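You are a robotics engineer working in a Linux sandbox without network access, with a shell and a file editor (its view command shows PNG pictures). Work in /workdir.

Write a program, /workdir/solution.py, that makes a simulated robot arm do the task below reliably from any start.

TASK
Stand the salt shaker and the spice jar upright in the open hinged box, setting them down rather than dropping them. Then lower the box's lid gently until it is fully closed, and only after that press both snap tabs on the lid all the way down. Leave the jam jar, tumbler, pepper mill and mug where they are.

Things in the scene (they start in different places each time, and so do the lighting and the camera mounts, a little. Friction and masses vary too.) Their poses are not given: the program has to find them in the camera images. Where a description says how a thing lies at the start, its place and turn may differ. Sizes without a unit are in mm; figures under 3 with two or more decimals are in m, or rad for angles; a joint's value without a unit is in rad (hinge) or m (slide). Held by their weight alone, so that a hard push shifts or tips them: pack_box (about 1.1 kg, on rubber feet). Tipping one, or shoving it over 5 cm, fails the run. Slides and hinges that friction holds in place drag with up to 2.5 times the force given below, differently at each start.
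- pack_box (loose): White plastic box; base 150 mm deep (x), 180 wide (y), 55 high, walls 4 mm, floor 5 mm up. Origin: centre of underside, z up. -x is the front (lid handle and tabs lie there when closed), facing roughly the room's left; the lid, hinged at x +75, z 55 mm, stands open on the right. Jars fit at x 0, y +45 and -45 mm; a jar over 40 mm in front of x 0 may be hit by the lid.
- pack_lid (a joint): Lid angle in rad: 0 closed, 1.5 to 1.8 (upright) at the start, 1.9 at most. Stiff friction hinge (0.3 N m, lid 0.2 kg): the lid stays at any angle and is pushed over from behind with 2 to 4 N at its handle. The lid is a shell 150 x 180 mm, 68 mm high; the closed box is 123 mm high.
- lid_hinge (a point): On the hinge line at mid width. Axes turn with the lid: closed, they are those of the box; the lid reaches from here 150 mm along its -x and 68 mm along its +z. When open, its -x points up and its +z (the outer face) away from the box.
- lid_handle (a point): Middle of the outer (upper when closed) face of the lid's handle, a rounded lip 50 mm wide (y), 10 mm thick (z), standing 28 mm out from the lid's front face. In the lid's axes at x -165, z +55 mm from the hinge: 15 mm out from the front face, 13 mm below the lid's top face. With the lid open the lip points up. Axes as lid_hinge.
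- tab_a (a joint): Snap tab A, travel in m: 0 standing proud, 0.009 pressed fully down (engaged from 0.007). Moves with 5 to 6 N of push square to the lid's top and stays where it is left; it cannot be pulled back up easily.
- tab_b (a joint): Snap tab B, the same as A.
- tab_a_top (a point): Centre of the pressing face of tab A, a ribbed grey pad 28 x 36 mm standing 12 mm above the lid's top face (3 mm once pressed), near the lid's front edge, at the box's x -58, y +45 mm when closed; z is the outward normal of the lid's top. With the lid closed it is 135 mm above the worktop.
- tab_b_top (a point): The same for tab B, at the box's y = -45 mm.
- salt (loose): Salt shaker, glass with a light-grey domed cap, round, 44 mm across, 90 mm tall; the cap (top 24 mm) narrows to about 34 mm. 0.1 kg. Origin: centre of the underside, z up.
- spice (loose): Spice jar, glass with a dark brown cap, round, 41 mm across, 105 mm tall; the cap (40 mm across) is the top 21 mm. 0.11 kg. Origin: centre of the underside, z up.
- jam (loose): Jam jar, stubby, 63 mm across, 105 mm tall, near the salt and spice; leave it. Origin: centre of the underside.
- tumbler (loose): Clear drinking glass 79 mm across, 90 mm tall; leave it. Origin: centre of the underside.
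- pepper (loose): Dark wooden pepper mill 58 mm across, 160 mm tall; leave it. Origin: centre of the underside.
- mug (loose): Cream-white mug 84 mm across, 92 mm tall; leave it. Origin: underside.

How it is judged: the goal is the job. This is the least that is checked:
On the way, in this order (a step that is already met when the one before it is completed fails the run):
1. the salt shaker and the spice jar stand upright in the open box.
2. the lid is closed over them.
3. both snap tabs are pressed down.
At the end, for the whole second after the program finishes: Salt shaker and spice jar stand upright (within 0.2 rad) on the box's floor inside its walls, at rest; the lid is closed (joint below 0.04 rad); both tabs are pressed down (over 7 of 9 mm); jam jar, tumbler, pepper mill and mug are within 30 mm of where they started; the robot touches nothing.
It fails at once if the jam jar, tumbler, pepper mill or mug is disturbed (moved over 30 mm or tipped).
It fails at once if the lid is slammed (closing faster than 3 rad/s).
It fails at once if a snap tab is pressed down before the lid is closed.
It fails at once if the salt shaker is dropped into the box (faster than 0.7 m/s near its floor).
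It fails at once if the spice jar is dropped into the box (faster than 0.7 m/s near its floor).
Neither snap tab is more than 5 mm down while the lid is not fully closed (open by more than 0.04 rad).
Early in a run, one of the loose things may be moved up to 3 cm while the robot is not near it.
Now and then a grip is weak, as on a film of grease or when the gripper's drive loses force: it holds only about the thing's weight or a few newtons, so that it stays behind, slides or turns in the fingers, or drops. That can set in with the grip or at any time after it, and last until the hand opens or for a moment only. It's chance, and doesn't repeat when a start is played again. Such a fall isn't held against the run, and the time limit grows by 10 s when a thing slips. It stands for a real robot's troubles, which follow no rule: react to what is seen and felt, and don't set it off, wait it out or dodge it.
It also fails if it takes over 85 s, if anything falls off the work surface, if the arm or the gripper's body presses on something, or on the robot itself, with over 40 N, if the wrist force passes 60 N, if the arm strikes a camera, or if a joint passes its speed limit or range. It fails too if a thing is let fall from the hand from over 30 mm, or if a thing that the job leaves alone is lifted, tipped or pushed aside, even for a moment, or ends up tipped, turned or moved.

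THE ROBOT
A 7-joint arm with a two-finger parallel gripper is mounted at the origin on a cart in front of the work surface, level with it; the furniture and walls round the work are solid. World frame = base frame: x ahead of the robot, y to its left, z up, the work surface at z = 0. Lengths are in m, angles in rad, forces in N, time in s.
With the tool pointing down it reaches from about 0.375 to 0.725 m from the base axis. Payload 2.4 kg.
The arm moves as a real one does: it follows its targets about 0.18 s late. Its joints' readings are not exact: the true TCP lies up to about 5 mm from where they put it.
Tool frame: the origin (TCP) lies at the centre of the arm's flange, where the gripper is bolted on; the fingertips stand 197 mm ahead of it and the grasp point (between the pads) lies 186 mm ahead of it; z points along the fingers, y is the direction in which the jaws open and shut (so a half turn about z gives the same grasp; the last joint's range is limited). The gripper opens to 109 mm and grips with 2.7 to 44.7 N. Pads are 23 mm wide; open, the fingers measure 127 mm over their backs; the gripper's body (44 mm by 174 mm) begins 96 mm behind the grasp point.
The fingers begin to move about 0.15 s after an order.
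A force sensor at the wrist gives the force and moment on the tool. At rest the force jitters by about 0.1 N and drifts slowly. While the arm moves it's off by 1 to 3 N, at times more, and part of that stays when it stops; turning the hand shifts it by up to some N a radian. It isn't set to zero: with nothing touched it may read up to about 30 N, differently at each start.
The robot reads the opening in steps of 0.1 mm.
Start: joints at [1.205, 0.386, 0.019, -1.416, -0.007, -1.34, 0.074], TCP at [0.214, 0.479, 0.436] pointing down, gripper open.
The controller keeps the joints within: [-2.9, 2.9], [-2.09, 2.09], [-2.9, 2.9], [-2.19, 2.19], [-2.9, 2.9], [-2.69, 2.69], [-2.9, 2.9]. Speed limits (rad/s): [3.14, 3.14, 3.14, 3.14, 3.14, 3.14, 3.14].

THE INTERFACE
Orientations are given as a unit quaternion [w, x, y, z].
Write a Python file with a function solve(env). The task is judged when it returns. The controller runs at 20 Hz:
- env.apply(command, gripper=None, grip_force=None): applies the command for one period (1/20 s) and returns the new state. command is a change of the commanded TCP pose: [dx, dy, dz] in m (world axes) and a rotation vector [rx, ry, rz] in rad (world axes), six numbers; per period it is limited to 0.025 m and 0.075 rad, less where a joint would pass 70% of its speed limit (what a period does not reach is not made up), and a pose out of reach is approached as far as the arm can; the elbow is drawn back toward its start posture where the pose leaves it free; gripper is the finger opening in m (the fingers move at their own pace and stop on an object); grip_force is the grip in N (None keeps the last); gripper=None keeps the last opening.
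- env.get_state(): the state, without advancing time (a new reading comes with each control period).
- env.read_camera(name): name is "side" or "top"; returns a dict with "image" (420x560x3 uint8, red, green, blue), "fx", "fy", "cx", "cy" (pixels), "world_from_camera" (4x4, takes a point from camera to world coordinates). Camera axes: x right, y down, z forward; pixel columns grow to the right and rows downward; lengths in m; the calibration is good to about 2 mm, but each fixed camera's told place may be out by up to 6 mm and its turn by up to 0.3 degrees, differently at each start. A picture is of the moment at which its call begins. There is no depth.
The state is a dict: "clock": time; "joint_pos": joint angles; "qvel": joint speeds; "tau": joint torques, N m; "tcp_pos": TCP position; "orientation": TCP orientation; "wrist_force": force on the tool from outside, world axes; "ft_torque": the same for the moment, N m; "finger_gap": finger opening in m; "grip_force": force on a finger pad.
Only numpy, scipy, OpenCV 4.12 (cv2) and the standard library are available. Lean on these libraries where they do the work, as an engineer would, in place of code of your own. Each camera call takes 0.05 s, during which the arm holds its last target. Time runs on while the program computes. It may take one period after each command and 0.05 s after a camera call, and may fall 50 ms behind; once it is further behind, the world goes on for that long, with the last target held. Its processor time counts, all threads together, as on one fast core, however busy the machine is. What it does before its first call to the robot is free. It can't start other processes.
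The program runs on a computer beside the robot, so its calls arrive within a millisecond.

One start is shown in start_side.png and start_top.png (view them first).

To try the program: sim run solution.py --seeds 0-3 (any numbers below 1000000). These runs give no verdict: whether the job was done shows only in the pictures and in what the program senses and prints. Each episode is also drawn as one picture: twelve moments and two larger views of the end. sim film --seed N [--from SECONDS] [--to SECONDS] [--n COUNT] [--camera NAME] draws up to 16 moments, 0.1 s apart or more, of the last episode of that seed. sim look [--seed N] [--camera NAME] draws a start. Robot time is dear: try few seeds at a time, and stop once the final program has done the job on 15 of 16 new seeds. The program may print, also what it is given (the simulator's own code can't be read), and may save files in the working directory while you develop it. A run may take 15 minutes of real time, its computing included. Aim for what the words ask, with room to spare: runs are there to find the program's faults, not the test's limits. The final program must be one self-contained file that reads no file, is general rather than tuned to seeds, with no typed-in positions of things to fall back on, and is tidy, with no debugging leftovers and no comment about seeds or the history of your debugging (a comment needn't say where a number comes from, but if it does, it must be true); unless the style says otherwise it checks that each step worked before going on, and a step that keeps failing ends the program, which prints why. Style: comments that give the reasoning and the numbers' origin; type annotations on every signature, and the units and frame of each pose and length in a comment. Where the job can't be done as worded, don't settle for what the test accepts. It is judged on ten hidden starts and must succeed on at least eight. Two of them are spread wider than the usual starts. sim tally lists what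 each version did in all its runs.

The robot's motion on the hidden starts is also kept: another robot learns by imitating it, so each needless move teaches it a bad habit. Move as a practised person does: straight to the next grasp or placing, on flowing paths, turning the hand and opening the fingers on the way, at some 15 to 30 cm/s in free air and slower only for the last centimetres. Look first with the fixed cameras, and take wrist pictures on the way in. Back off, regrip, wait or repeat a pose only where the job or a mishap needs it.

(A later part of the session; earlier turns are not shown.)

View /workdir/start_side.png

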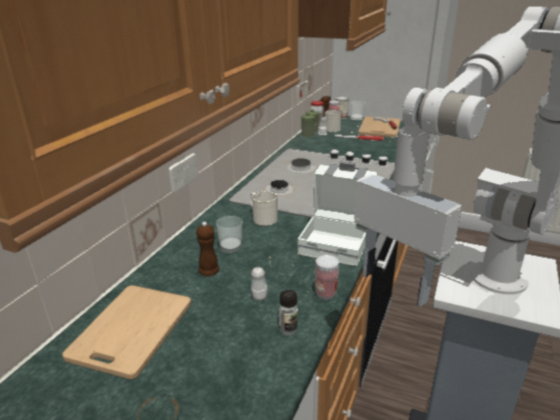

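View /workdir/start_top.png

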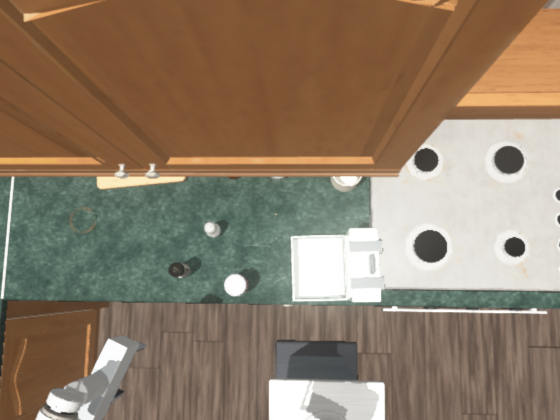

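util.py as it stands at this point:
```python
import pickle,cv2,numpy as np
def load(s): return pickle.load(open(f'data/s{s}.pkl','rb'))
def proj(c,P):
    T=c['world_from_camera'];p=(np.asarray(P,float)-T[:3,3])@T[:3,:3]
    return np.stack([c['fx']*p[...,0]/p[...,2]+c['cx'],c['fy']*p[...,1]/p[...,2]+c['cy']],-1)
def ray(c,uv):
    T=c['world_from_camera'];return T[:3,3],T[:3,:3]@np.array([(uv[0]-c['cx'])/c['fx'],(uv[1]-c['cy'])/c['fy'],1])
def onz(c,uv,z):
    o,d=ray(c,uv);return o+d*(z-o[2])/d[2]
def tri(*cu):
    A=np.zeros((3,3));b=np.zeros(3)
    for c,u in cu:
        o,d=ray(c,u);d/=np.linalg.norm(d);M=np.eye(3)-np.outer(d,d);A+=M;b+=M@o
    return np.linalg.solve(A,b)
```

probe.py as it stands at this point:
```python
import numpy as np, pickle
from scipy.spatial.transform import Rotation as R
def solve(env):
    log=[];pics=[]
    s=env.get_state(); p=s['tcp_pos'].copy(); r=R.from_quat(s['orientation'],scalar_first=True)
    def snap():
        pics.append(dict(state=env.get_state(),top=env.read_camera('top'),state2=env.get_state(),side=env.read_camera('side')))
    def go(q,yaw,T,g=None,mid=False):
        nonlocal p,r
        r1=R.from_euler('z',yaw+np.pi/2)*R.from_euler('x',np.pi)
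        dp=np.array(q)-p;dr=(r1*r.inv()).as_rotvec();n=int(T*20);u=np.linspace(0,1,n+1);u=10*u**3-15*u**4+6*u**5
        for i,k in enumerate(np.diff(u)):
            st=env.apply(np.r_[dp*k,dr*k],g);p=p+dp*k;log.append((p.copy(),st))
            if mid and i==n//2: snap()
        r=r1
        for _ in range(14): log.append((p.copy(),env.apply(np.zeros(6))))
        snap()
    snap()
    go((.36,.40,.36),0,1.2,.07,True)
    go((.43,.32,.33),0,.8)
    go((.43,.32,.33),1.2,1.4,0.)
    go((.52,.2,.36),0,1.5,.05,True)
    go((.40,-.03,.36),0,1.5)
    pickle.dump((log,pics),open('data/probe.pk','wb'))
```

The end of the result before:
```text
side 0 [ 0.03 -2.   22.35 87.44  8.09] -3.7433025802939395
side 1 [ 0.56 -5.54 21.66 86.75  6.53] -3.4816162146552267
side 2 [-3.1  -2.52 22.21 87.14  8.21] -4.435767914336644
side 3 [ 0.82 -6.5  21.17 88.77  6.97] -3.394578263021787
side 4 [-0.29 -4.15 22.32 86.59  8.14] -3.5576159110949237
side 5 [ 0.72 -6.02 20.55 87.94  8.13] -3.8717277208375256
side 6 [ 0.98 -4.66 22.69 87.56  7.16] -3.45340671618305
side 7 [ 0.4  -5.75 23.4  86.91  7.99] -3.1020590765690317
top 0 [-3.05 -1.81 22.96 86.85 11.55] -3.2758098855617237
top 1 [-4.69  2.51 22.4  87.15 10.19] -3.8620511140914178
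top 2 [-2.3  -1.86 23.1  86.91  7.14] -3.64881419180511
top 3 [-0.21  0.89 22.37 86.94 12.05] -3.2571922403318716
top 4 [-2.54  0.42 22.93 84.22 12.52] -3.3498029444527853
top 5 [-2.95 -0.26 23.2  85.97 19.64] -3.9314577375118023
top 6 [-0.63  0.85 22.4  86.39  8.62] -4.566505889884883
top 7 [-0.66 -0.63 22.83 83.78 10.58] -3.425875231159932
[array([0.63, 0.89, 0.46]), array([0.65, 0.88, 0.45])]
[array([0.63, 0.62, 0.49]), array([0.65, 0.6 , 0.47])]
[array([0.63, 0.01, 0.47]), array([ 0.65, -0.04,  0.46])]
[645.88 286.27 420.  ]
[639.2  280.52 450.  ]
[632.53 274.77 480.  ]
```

```bash
cd /workdir; cat > vision.py <<'E'
from __future__ import annotations

from dataclasses import dataclass
from typing import Any, Callable

import cv2
import numpy as np
from scipy.optimize import minimize
from scipy.spatial.transform import Rotation

cv2.setNumThreads(1)
Array = np.ndarray

@dataclass(frozen=True)
class JarKind:
    name: str
    radius: float
    height: float
    grip_z: float
    dark: bool
    rim: tuple

SALT = JarKind("salt shaker", 0.022, 0.090, 0.052, False, (0.020, 0.055))
SPICE = JarKind("spice jar", 0.0205, 0.105, 0.060, True, (0.020, 0.100))
JAM = JarKind("jam jar", 0.0315, 0.105, 0.0, False, (0.031, 0.102))

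class View:
    def __init__(self, shot, offset):
        self.image = shot["image"].astype(np.float32)
        self.focal = np.array([shot["fx"], shot["fy"]]); self.centre = np.array([shot["cx"], shot["cy"]])
        self.axes = shot["world_from_camera"][:3, :3]
        self.origin = shot["world_from_camera"][:3, 3] - np.append(offset, 0.0)
        self.grey = self.image.mean(axis=2)
    def project(self, points):
        p = (points - self.origin) @ self.axes
        return p[..., :2] / p[..., 2:] * self.focal + self.centre
    def sample(self, layer, points):
        uv = self.project(points).astype(np.float32)
        return cv2.remap(layer, uv, None, cv2.INTER_LINEAR, borderMode=cv2.BORDER_REPLICATE)
E
cat > a.py <<'E'
from util import *
from vision import *
rows=[]
for s in (0,1,11,17,20,23):
    d=load(s);v=View(d['top'],np.zeros(2))
    im=cv2.GaussianBlur(v.image,(0,0),.6);r,g,b=im.transpose(2,0,1)
    gr=(g-r)/(g+r+8);m=np.median(gr[200:290,100:350]);print(m,np.median(v.grey[200:290,100:350]))
    f=np.clip(1.4-gr/m*1.6,0,1)
    a=np.hstack([v.image[170:320,140:400,::-1],np.dstack([f*255]*3)[170:320,140:400]])
    rows.append(cv2.resize(a,None,fx=2,fy=2,interpolation=cv2.INTER_CUBIC))
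cv2.imwrite('z.png',np.hstack([np.vstack(rows[:3]),np.vstack(rows[3:])]))
rows=[]
for s in (0,2,5,20):
    d=load(s);row=[]
    rows.append(np.hstack([cv2.resize(d['top']['image'][210:300,155:255,::-1],None,fx=5,fy=5,interpolation=cv2.INTER_CUBIC),cv2.resize(d['side']['image'][255:345,240:340,::-1],None,fx=5,fy=5,interpolation=cv2.INTER_CUBIC)]))
cv2.imwrite('z2.png',np.hstack([np.vstack(rows[:2]),np.vstack(rows[2:])]))
E
python3 a.py
```

View /workdir/z.png

View /workdir/z2.png

```text
0.11481703 100.0
0.10522978 93.666664
0.1152259 97.666664
0.0902918 85.0
0.10914167 80.333336
0.10235016 83.0
[ WARN:0@0.814] global loadsave.cpp:1063 imwrite_ Unsupported depth image for selected encoder is fallbacked to CV_8U.
```

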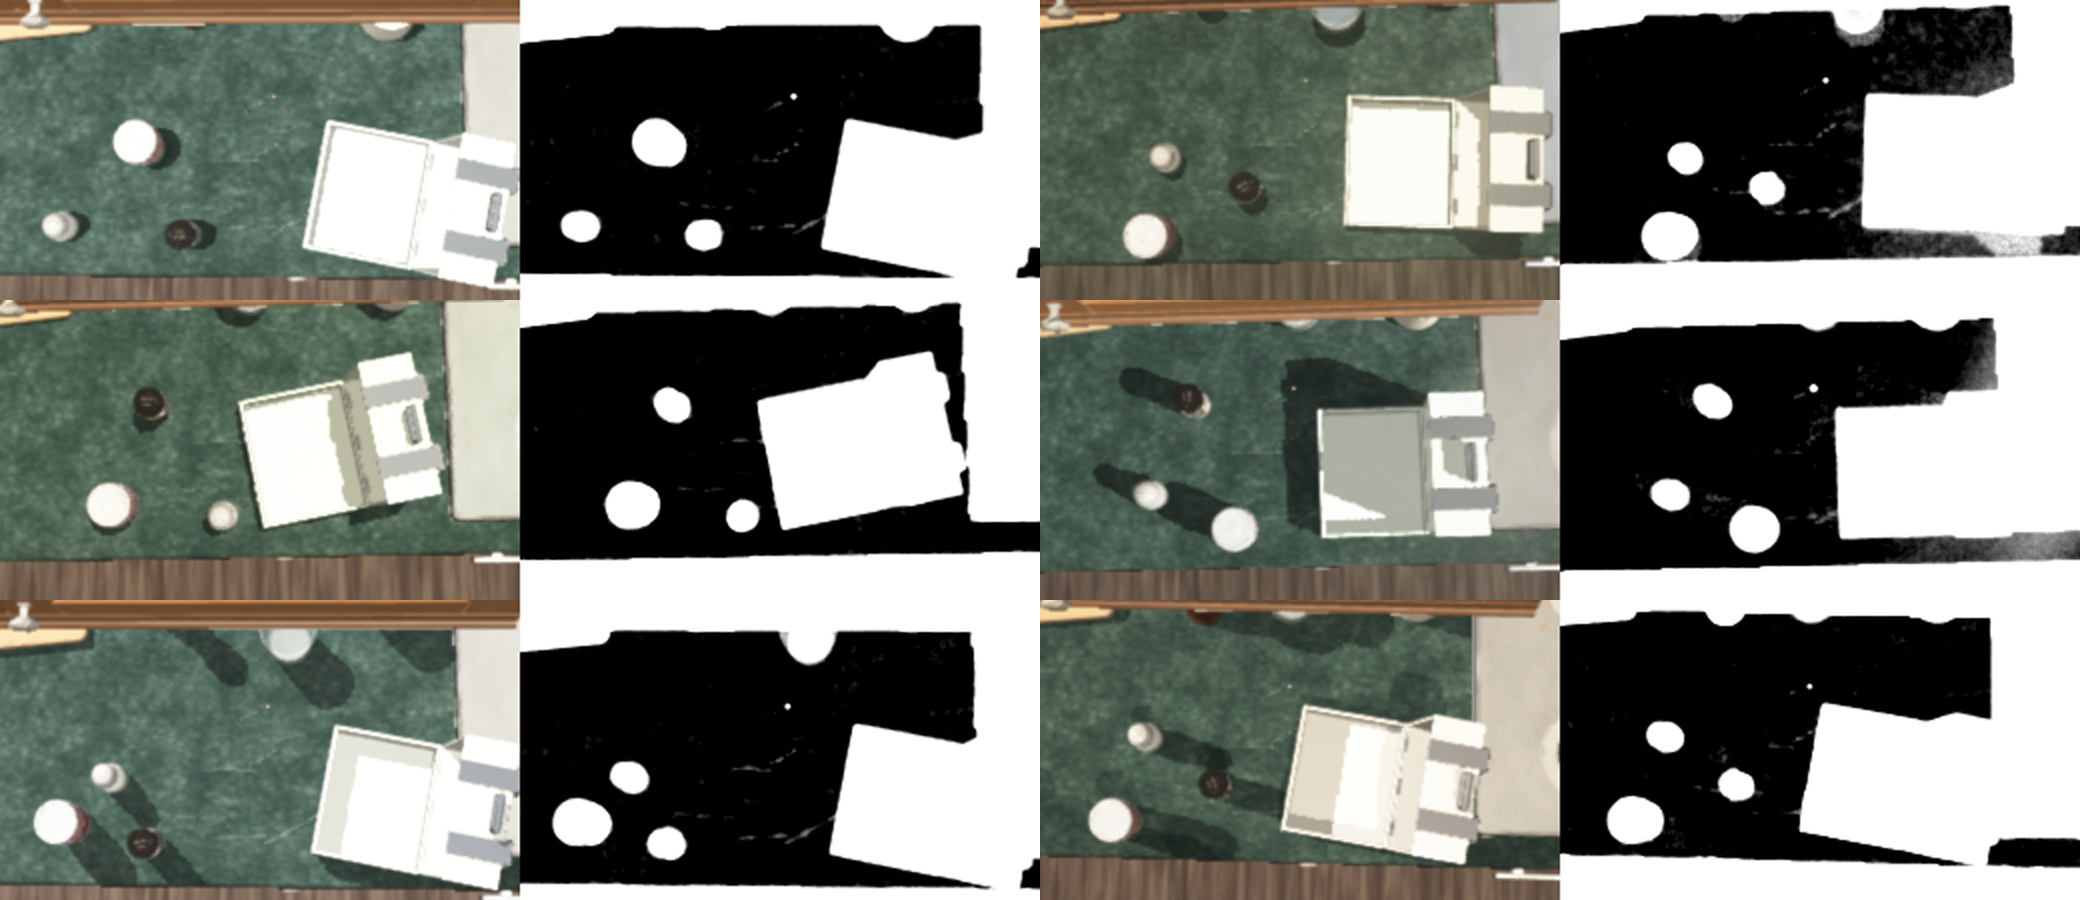

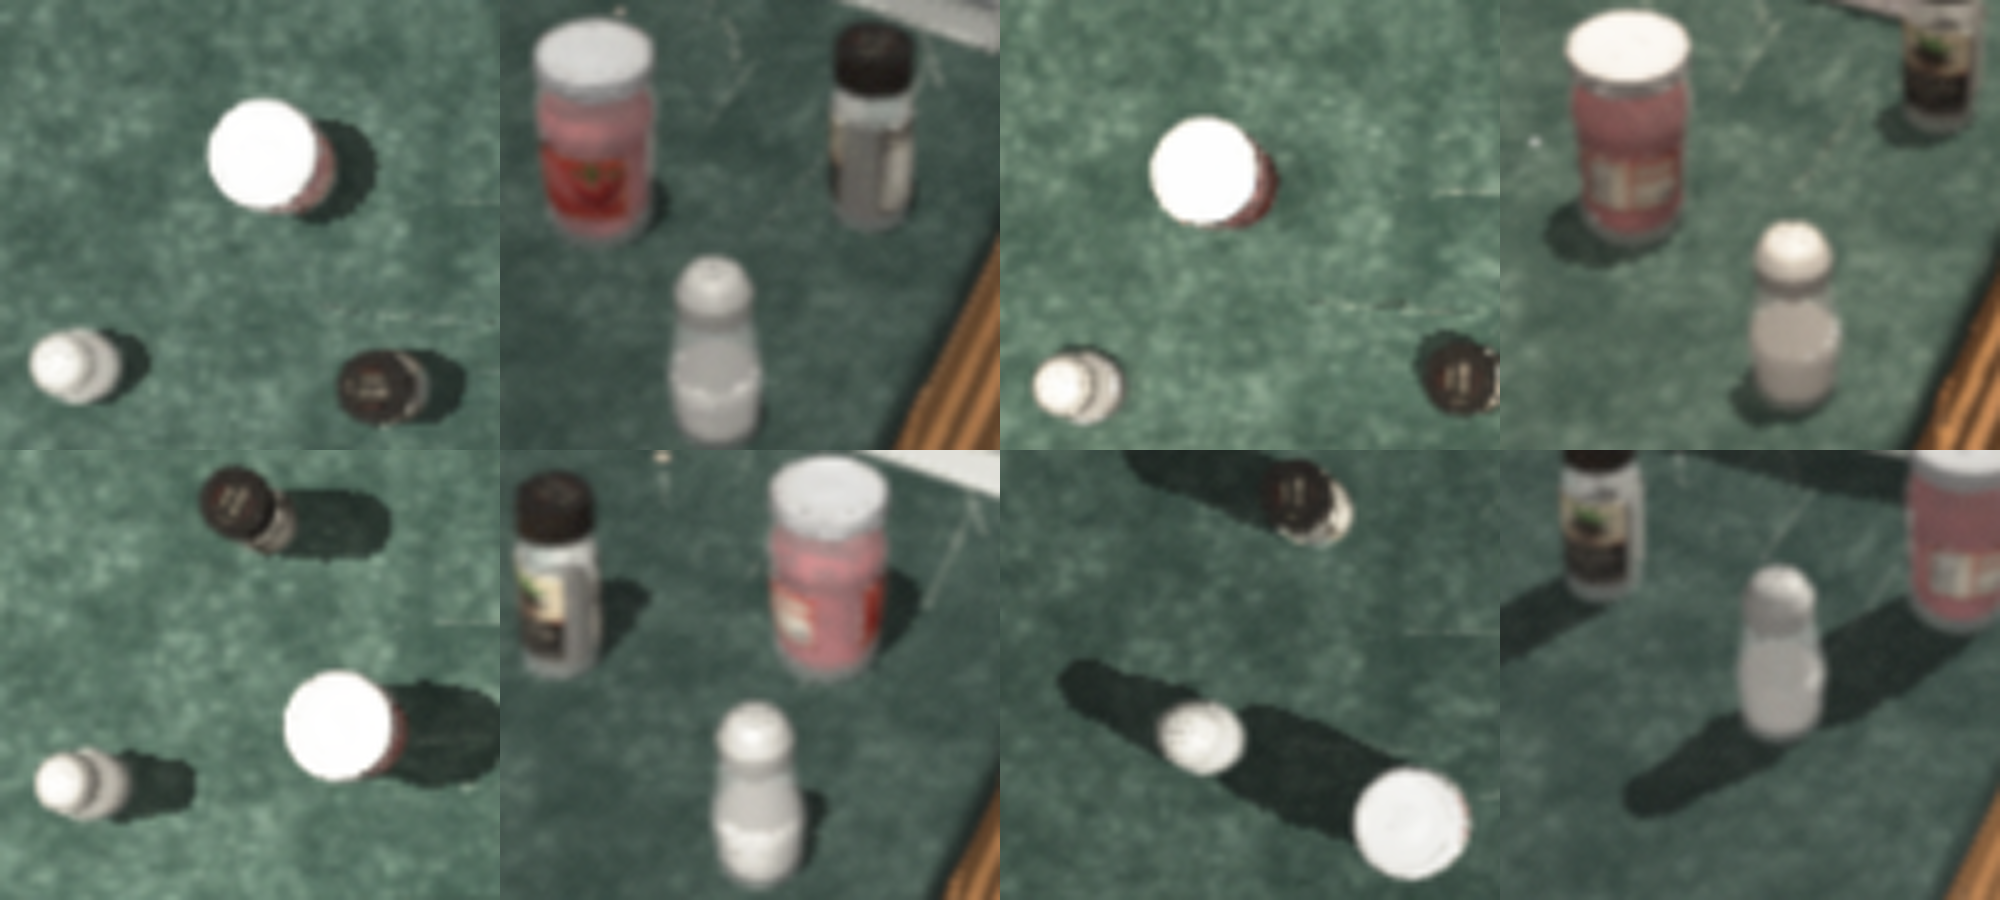

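```bash
cd /workdir; cat > vision.py <<'E'
from __future__ import annotations

from dataclasses import dataclass, field
from typing import Any, Callable, Sequence

import cv2
import numpy as np
from scipy.spatial.transform import Rotation

cv2.setNumThreads(1)  # processor time is charged for all threads together
Array = np.ndarray


class Failure(Exception):
    """A step has failed for good; the message says why."""


# ----------------------------------------------------------------------------------------------
# Dimensions (m), from the task description unless a comment says otherwise
# ----------------------------------------------------------------------------------------------

GRASP_REACH = 0.186  # flange to grasp point, along tool z
TIP = 0.011  # grasp point to fingertips, along tool z
FINGER_THICKNESS = 0.009  # along tool y: (127 - 109) / 2 mm
PAD_HALF_WIDTH = 0.0115  # along tool x
BODY_HALF = np.array([0.022, 0.087])  # gripper body, along tool x and y
BODY_Z = (0.008, 0.090)  # its two faces, tool z; the first was fitted to pictures of the gripper

BOX_HALF = np.array([0.075, 0.090])  # along box x and y
WALL_TOP, BOX_FLOOR = 0.055, 0.005  # box z
LID_DEPTH, LID_HEIGHT = 0.150, 0.068  # along lid -x and +z
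HANDLE_TIP, HANDLE_Z = 0.178, 0.050  # along lid -x; middle of its thickness along lid z
TAB_X, TAB_Y = -0.058, 0.045  # box frame, lid closed
TAB_PROUD, TAB_PRESSED = 0.012, 0.003  # above the lid's top face
PEPPER_RADIUS, PEPPER_HEIGHT = 0.029, 0.160


@dataclass(frozen=True)
class Jar:
    """A kind of jar. Lengths in m; heights are above its underside."""

    name: str
    radius: float
    height: float
    cap_radius: float
    dark_cap: bool
    grip_height: float


# Jars are held a little above mid height: they hang upright, and can slide far before they fall.
SALT = Jar("salt shaker", 0.022, 0.090, 0.016, False, 0.050)
SPICE = Jar("spice jar", 0.0205, 0.105, 0.020, True, 0.060)
JAM = Jar("jam jar", 0.0315, 0.105, 0.0315, False, 0.0)


def heading(angle: float | Array) -> Array:
    """Unit vectors (..., 2) in the xy plane at the given angles (rad) from x."""
    return np.stack([np.cos(angle), np.sin(angle)], axis=-1)


def at_height(xy: Array, z: float | Array) -> Array:
    """Points (..., 3) made of xy (..., 2) and the height z (m, same frame)."""
    return np.concatenate([xy, np.broadcast_to(z, xy.shape[:-1])[..., None]], axis=-1)


def grid(*axes: Sequence[float] | Array) -> Array:
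    """Every combination of the axes' values, one to a row."""
    return np.stack(np.meshgrid(*axes, indexing="ij"), axis=-1).reshape(-1, len(axes))


def box_to_world(box: Array, points: Array) -> Array:
    """World points (m) for box-frame points (m). box is (..., 3): world x, y (m) and yaw (rad)."""
    yaw = box[..., 2]
    xy = box[..., :2] + points[..., :1] * heading(yaw) + points[..., 1:2] * heading(yaw + np.pi / 2)
    return at_height(xy, points[..., 2])


def lid_to_box(angle: float | Array, points: Array) -> Array:
    """Box-frame points (m) for lid-frame points (m) with the lid open by angle (rad)."""
    x, y, z = np.moveaxis(points, -1, 0)
    c, s = np.cos(angle), np.sin(angle)
    return np.stack(np.broadcast_arrays(BOX_HALF[0] + c * x + s * z, y, WALL_TOP - s * x + c * z), -1)


# ----------------------------------------------------------------------------------------------
# Seeing
# ----------------------------------------------------------------------------------------------

CELL = 0.004  # m, spacing of the plan views that are searched
PLAN_X = np.arange(0.30, 0.80, CELL)  # world, m: the arm's reach and a margin
PLAN_Y = np.arange(-0.60, 0.75, CELL)
PLAN = grid(PLAN_X, PLAN_Y).reshape(len(PLAN_X), len(PLAN_Y), 2)


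class View:
    """One camera picture, sampled at world points."""

    def __init__(self, shot: dict[str, Any]) -> None:
        self.focal = np.array([shot["fx"], shot["fy"]])
        self.centre = np.array([shot["cx"], shot["cy"]])
        self.axes = shot["world_from_camera"][:3, :3]
        self.origin = shot["world_from_camera"][:3, 3].copy()  # world, m
        image = shot["image"].astype(np.float32)
        self.grey = cv2.cvtColor(image, cv2.COLOR_RGB2GRAY)
        red, green, _ = cv2.split(cv2.GaussianBlur(image, (0, 0), 0.6))
        # The worktop is green and nothing on it is. A colour ratio tells them apart in shadow too.
        self.greenness = (green - red) / (green + red + 8.0)
        typical = np.median(self.greenness[self.greenness > 0.06])
        self.solid = np.clip(1.5 - 2.5 * self.greenness / typical, 0.0, 1.0)  # 1: not the worktop
        self.worktop_grey = float(np.median(self.grey[self.solid < 0.1]))

    def project(self, points: Array) -> Array:
        """Pixels (..., 2) of world points (..., 3) in m."""
        local = (points - self.origin) @ self.axes
        return local[..., :2] / local[..., 2:] * self.focal + self.centre

    def sample(self, layer: Array, points: Array) -> Array:
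        """Values of an image layer at world points (rows, columns, 3) in m."""
        pixels = self.project(points).astype(np.float32)
        return cv2.remap(layer, pixels, None, cv2.INTER_LINEAR, borderMode=cv2.BORDER_REPLICATE)


def search(score: Callable[[Array], Array], guess: Array, span: Sequence[float],
           counts: Sequence[int]) -> tuple[Array, float]:
    """Best parameters within guess +- span and their score, on a grid refined twice."""
    span = np.array(span)
    for _ in range(3):
        trials = guess + span * grid(*(np.linspace(-1, 1, n) for n in counts))
        scores = score(trials)
        guess = trials[np.argmax(scores)]
        span, counts = span * 2 / (np.array(counts) - 1), [7] * len(counts)
    return guess, float(scores.max())


def camera_offset(view: View, state: dict[str, Any]) -> tuple[Array, float]:
    """Where the top camera shows the gripper less where the joints put it (world xy, m), and the
    fit's strength. Taking it off the camera's place cancels both the camera's and the arm's error."""
    axes = Rotation.from_quat(state["orientation"], scalar_first=True).as_matrix()
    eye = (view.origin - state["tcp_pos"]) @ axes
    points, normals = [], []
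    for across in (0, 1):
        for side in (-1, 1):
            normal = side * np.eye(3)[across]
            along = np.linspace(-0.85, 0.85, 12)[:, None] * np.eye(3)[1 - across] * BODY_HALF[1 - across]
            # The top face's edges always show; the bottom edge shows on a side facing the camera.
            for z in BODY_Z if eye @ normal > BODY_HALF[across] else BODY_Z[:1]:
                points.append(along + normal * BODY_HALF[across] + [0.0, 0.0, z])
                normals.append(np.tile(normal, (len(along), 1)))
    points = np.vstack(points) @ axes.T + state["tcp_pos"]
    step = 0.0015 * np.vstack(normals) @ axes.T

    def score(offsets: Array) -> Array:
        edge = points + at_height(offsets, 0.0)[:, None]
        contrast = view.sample(view.grey, edge - step) - view.sample(view.grey, edge + step)
        return np.sqrt(np.abs(contrast)).mean(axis=1)  # the root keeps one bright edge from ruling

    return search(score, np.zeros(2), (0.018, 0.018), (19, 19))


def fit_jar(view: View, jar: Jar, guess: Array, span: float) -> tuple[Array, float]:
    """World xy (m) of an upright jar within span (m) of guess, and the share of its outline seen."""
    out = heading(np.linspace(0, 2 * np.pi, 32, endpoint=False))
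    # Seen from above, the outline is the cap's on the side away from the camera, else the foot's.
    far = out @ (guess - view.origin[:2]) > 0
    lean = np.abs(out @ (guess - view.origin[:2])) / view.origin[2]
    cap = far & (jar.cap_radius + lean * jar.height / 2 > jar.radius)
    radius = np.where(cap, jar.cap_radius, jar.radius)[:, None] + 0.001  # blur widens the mask
    height = np.where(cap, jar.height - 0.006, np.where(far, jar.height / 2, 0.008))

    def score(centres: Array) -> Array:
        inside = view.sample(view.solid, at_height(centres[:, None] + out * (radius - 0.003), height))
        outside = view.sample(view.solid, at_height(centres[:, None] + out * (radius + 0.003), height))
        return (inside * (1.0 - outside)).mean(axis=1)

    return search(score, guess, (span, span), (21, 21))


def cap_matches(view: View, jar: Jar, xy: Array) -> bool:
    """Whether the thing at world xy (m) has this jar's cap: near black, or lighter than the worktop."""
    patch = at_height(xy + grid(*[np.linspace(-0.008, 0.008, 5)] * 2), jar.height)[None]
    shade = np.median(view.sample(view.grey, patch)) / view.worktop_grey
    neutral = np.median(view.sample(view.greenness, patch)) > -0.2  # the pepper mill is far redder
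    return bool(neutral and (shade < 0.9 if jar.dark_cap else shade > 1.2))


def find_jar(view: View, jar: Jar) -> Array | None:
    """World xy (m) of the jar if it stands upright on the worktop."""
    plan = view.sample(view.solid, at_height(PLAN, jar.height / 2))
    distance = np.hypot(*np.mgrid[-12:13, -12:13]) * CELL
    disc = distance < jar.radius
    ring = (distance > jar.radius + 0.006) & (distance < jar.radius + 0.014)
    response = cv2.filter2D(plan, -1, disc / disc.sum() - ring / ring.sum())
    peaks = (response == cv2.dilate(response, np.ones((9, 9)))) & (response > 0.5)
    fits = [fit_jar(view, jar, xy, 0.010) for xy in PLAN[peaks]]
    fits = [(xy, seen) for xy, seen in fits if seen > 0.5 and cap_matches(view, jar, xy)]
    return max(fits, key=lambda fit: fit[1])[0] if fits else None


def fit_box(view: View, guess: Array, span: float, turn: float) -> tuple[Array, float]:
    """Box pose (world x, y in m, yaw in rad) within span (m) and turn (rad) of guess, and the share
    of its rim seen. Only white against green counts, so the arm in front cannot pull the fit."""
    front = grid([-BOX_HALF[0]], np.linspace(-0.085, 0.085, 16), [WALL_TOP])
    sides = grid(np.linspace(-0.070, 0.060, 12), [-BOX_HALF[1], BOX_HALF[1]], [WALL_TOP])
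    rim = np.vstack([front, sides])
    out = np.vstack([np.tile([-1.0, 0.0, 0.0], (len(front), 1)), np.sign(sides) * [0.0, 1.0, 0.0]])
    white = np.clip(view.grey / view.worktop_grey - 1.0, 0.0, 2.0)

    def score(boxes: Array) -> Array:
        edge = box_to_world(boxes[:, None], rim)
        step = box_to_world(boxes[:, None] * [0.0, 0.0, 1.0], out)
        contrast = view.sample(white, edge - 0.003 * step) - view.sample(white, edge + 0.003 * step)
        beside = 1.0 - view.sample(view.solid, edge + 0.010 * step)
        return (np.clip(contrast, 0.0, None) * beside).mean(axis=1)

    count = int(2 * span / 0.006) + 1
    return search(score, guess, (span, span, turn), (count, count, 7))


def find_box(view: View) -> tuple[Array, float]:
    """Box pose (world x, y in m, yaw in rad) and its fit: a light tray with worktop on three sides."""
    points = at_height(PLAN, WALL_TOP)
    solid = view.sample(view.solid, points)
    light = solid * (view.sample(view.grey, points) > 1.3 * view.worktop_grey)
    cells = np.moveaxis(np.mgrid[-36:37, -36:37], 0, -1) * CELL
    best = (-np.inf, np.zeros(3))
    for yaw in -np.pi / 2 + np.linspace(-0.7, 0.7, 15):  # its front faces roughly left
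        x, y = cells @ heading(yaw), np.abs(cells @ heading(yaw + np.pi / 2))
        tray = (np.abs(x) < BOX_HALF[0]) & (y < BOX_HALF[1])
        border = (x > -BOX_HALF[0] - 0.02) & (x < BOX_HALF[0]) & (y < BOX_HALF[1] + 0.02) & ~tray
        response = cv2.filter2D(light, -1, tray / tray.sum() - border / border.sum())
        cell = np.unravel_index(np.argmax(response), response.shape)
        if response[cell] > best[0]:
            best = (response[cell], np.append(PLAN[cell], yaw))
    return fit_box(view, best[1], 0.018, 0.12)


def find_lid_angle(view: View, box: Array) -> float:
    """Angle (rad) of the open lid, from its dark handle standing on its white front face."""
    angles = np.arange(1.3, 1.95, 0.01)[:, None]
    across = np.linspace(-0.018, 0.018, 7)
    handle = grid([-HANDLE_TIP + 0.004], across, HANDLE_Z + np.array([-0.003, 0.0, 0.003]))
    face = grid([-LID_DEPTH], across, [0.010, 0.025, 0.036])
    shades = [view.sample(view.grey, box_to_world(box, lid_to_box(angles, part))).mean(axis=1)
              for part in (face, handle)]
    return float(angles[np.argmax(shades[0] - shades[1]), 0])


def find_pepper(view: View) -> Array | None:
    """World xy (m) of the pepper mill in the side view; the wall cabinet hides it from above."""
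    brown = ((view.greenness < -0.15) & (view.grey < 1.5 * view.worktop_grey)).astype(np.float32)
    places = grid(np.arange(0.40, 0.85, 0.008), np.arange(-0.30, 0.60, 0.008))[:, None]
    core = grid([-0.012, 0.012], [0.0], np.linspace(0.0, PEPPER_HEIGHT - 0.02, 8))
    beside = np.vstack([grid([-0.042, 0.042], [0.0], [0.02, 0.08, 0.14]),
                        grid([0.0], [0.0], [-0.04, -0.03, PEPPER_HEIGHT + 0.01, PEPPER_HEIGHT + 0.02])])
    scores = (view.sample(brown, at_height(places, 0.0) + core).mean(axis=1)
              - view.sample(brown, at_height(places, 0.0) + beside).mean(axis=1))
    return places[np.argmax(scores), 0] if scores.max() > 0.5 else None
E
cat > tv.py <<'E'
from util import *
import sys,time
from vision import *
np.set_printoptions(precision=3,suppress=True,linewidth=200)
ims=[]
for s in range(24):
    d=load(s);t=[time.process_time()];v=View(d['top']);t.append(time.process_time())
    off,sc=camera_offset(v,d['state']);t.append(time.process_time());v.origin[:2]-=off
    J=[find_jar(v,j) for j in(SALT,SPICE,JAM)];t.append(time.process_time())
    b,bs=find_box(v);t.append(time.process_time());a=find_lid_angle(v,b);p=find_pepper(View(d['side']));t.append(time.process_time())
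    print(s,(off*1000).round(1),round(sc,1),*J,[round(fit_jar(v,j,x,.04)[1],2) for j,x in zip((SALT,SPICE,JAM),J)],b,round(bs,2),round(a,2),p)
    K=4;im=cv2.resize(d['top']['image'][:,:,::-1],None,fx=K,fy=K,interpolation=cv2.INTER_CUBIC)
    def pl(P,c=(0,0,255)): cv2.polylines(im,[((v.project(P)+.5)*K-.5).round().astype(np.int32)],True,c,1)
    for j,x in zip((SALT,SPICE,JAM),J): pl(at_height(x+j.cap_radius*heading(np.linspace(0,6.28,30)),j.height-.005))
    pl(box_to_world(b,np.array([[-.075,-.09,.055],[-.075,.09,.055],[.075,.09,.055],[.075,-.09,.055]])))
    pl(box_to_world(b,lid_to_box(a,np.array([[-.15,-.09,0],[-.15,.09,0],[-.15,.09,.068],[-.15,-.09,.068]]))),(255,0,0))
    if p is not None: pl(at_height(p+.029*heading(np.linspace(0,6.28,30)),0))
    ims.append(im[170*K:315*K,155*K:405*K])
print(np.diff(t))
cv2.imwrite('z.png',np.vstack([np.hstack([ims[i],ims[j]]) for i,j in((0,1),(11,17),(20,23))]))
log,pics=pickle.load(open('data/probe.pk','rb'))
for d in pics: print(*camera_offset(View(d['top']),d['state']))
# burner as an independent check
exec(open('a0.py').read())
E
cat > a0.py <<'E'
def blob(c,P,r):
    u=proj(c,P);x,y=u.round().astype(int)
    for _ in range(2):
        g=c['image'][y-r:y+r+1,x-r:x+r+1].mean(2);w=np.clip((np.percentile(g,85)*.7-g)/(np.percentile(g,85)*.4),0,1)
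        n,l=cv2.connectedComponents((w>0).astype(np.uint8));k=np.argmax(np.bincount(l[l>0]));w=w*(l==k)
        Y,X=np.mgrid[y-r:y+r+1,x-r:x+r+1];u=np.array([(X*w).sum(),(Y*w).sum()])/w.sum();x,y=u.round().astype(int)
    return u
R=[]
for s in range(24):
    d=load(s);a=onz(d['top'],blob(d['top'],[.786,-.282,.02],18),.02)[:2]
    R.append(np.r_[a,a-camera_offset(View(d['top']),d['state'])[0]])
R=np.array(R)*1000;print(R.mean(0),R.std(0))
E
python3 tv.py
```

View /workdir/z.png

```text
0 [4.4 5.1] 4.9 [0.431 0.446] [0.419 0.267] [0.547 0.331] [0.72, 0.89, 0.75] [ 0.476  0.011 -1.766] 1.2 1.68 [0.744 0.284]
1 [-4.7  9.1] 5.5 [0.42  0.197] [0.578 0.292] [0.439 0.348] [0.86, 0.84, 0.67] [ 0.506  0.08  -1.389] 1.46 1.85 [0.76  0.348]
2 [3.8 4.7] 5.3 [0.439 0.443] [0.592 0.339] [0.466 0.285] [0.81, 0.84, 0.76] [ 0.478  0.024 -1.74 ] 1.01 1.58 [0.776 0.332]
3 [-1.3 -0.9] 4.7 [0.575 0.352] [0.476 0.402] [0.423 0.276] [0.88, 0.9, 0.78] [ 0.486  0.051 -1.54 ] 1.4 1.37 [0.776 0.252]
4 [-2.4  4.7] 5.2 [0.451 0.246] [0.565 0.359] [0.418 0.387] [0.81, 0.75, 0.54] [ 0.486 -0.002 -1.744] 1.2 1.56 [0.792 0.308]
5 [1.1 2. ] 5.5 [0.416 0.442] [0.415 0.214] [0.535 0.36 ] [0.82, 0.89, 0.56] [ 0.517  0.057 -1.662] 1.05 1.73 [0.688 0.34 ]
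6 [-1.8  0.9] 6.4 [0.482 0.37 ] [0.583 0.28 ] [0.48  0.226] [0.67, 0.74, 0.72] [ 0.526  0.05  -1.62 ] 1.2 1.76 [0.696 0.3  ]
7 [-1.1  1.1] 5.0 [0.503 0.296] [0.44  0.438] [0.434 0.234] [0.74, 0.83, 0.68] [ 0.491  0.085 -1.675] 1.32 1.87 [0.728 0.244]
8 [-0.7  1.8] 5.0 [0.448 0.438] [0.555 0.266] [0.446 0.261] [0.83, 0.89, 0.78] [ 0.486  0.072 -1.462] 1.11 1.85 [0.688 0.26 ]
9 [7.6 6.2] 5.8 [0.403 0.245] [0.456 0.356] [0.543 0.341] [0.77, 0.8, 0.66] [ 0.504  0.009 -1.457] 1.49 1.53 None
10 [0.  5.1] 5.3 [0.448 0.443] [0.528 0.286] [0.442 0.212] [0.75, 0.84, 0.81] [ 0.487  0.004 -1.711] 1.13 1.54 None
11 [-7.6  2. ] 5.2 [0.512 0.369] [0.419 0.308] [0.448 0.427] [0.85, 0.81, 0.65] [ 0.482 -0.021 -1.753] 0.79 1.57 [0.784 0.284]
12 [0.4 6.9] 5.9 [0.407 0.206] [0.563 0.322] [0.473 0.389] [0.79, 0.68, 0.52] [ 0.527  0.072 -1.702] 1.16 1.77 [0.792 0.356]
13 [2.2 6. ] 5.0 [0.419 0.291] [0.47  0.407] [0.58  0.346] [0.78, 0.68, 0.59] [ 0.514  0.028 -1.671] 1.09 1.56 [0.76  0.284]
14 [-4.   8.7] 5.0 [0.469 0.413] [0.495 0.295] [0.406 0.284] [0.67, 0.89, 0.76] [ 0.512  0.027 -1.422] 1.32 1.73 [0.76  0.308]
15 [-1.1  6.4] 5.4 [0.409 0.401] [0.48  0.192] [0.529 0.309] [0.6, 0.81, 0.53] [ 0.528  0.045 -1.749] 0.97 1.72 [0.712 0.332]
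16 [-4.  -0.9] 5.4 [0.479 0.286] [0.563 0.341] [0.424 0.42 ] [0.81, 0.78, 0.61] [ 0.5   -0.008 -1.631] 1.29 1.63 [0.744 0.26 ]
17 [-5.6  5.8] 5.2 [0.51  0.348] [0.464 0.229] [0.401 0.365] [0.72, 0.87, 0.77] [ 0.498  0.016 -1.626] 1.38 1.73 [0.76  0.276]
18 [2.9 6. ] 4.5 [0.513 0.359] [0.463 0.277] [0.422 0.404] [0.7, 0.88, 0.68] [ 0.505  0.05  -1.74 ] 1.36 1.65 [0.76  0.332]
19 [2.2 7.8] 4.7 [0.421 0.297] [0.536 0.282] [0.426 0.422] [0.59, 0.69, 0.55] [ 0.509  0.038 -1.744] 1.11 1.66 [0.736 0.348]
20 [-3.6 -1.8] 4.9 [0.469 0.352] [0.601 0.287] [0.418 0.227] [0.89, 0.93, 0.84] [ 0.494  0.032 -1.557] 1.35 1.5 [0.784 0.268]
21 [ 2.7 10.2] 5.0 [0.523 0.28 ] [0.413 0.339] [0.448 0.227] [0.78, 0.76, 0.73] [ 0.504 -0.002 -1.731] 0.93 1.54 [0.712 0.332]
22 [-2.   2.4] 5.2 [0.43  0.413] [0.443 0.272] [0.573 0.302] [0.74, 0.89, 0.71] [ 0.523  0.047 -1.515] 0.87 1.67 None
23 [2.2 0.9] 5.1 [0.537 0.352] [0.467 0.243] [0.414 0.385] [0.9, 0.93, 0.8] [ 0.481  0.046 -1.726] 0.97 1.64 [0.736 0.284]
[0.006 0.004 0.081 0.3   0.021]
[0.004 0.005] 5.309959411621094
[0.004 0.006] 6.334419250488281
[0.006 0.006] 6.456817626953125
[0.008 0.004] 6.439756393432617
[0.004 0.006] 5.2190985679626465
[0.008 0.007] 5.486277103424072
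[0.007 0.002] 5.8583760261535645
[ 0.003 -0.016] 3.8727965354919434
[ 793.281 -274.741  793.707 -278.917] [7.977 8.333 8.265 8.094]
```

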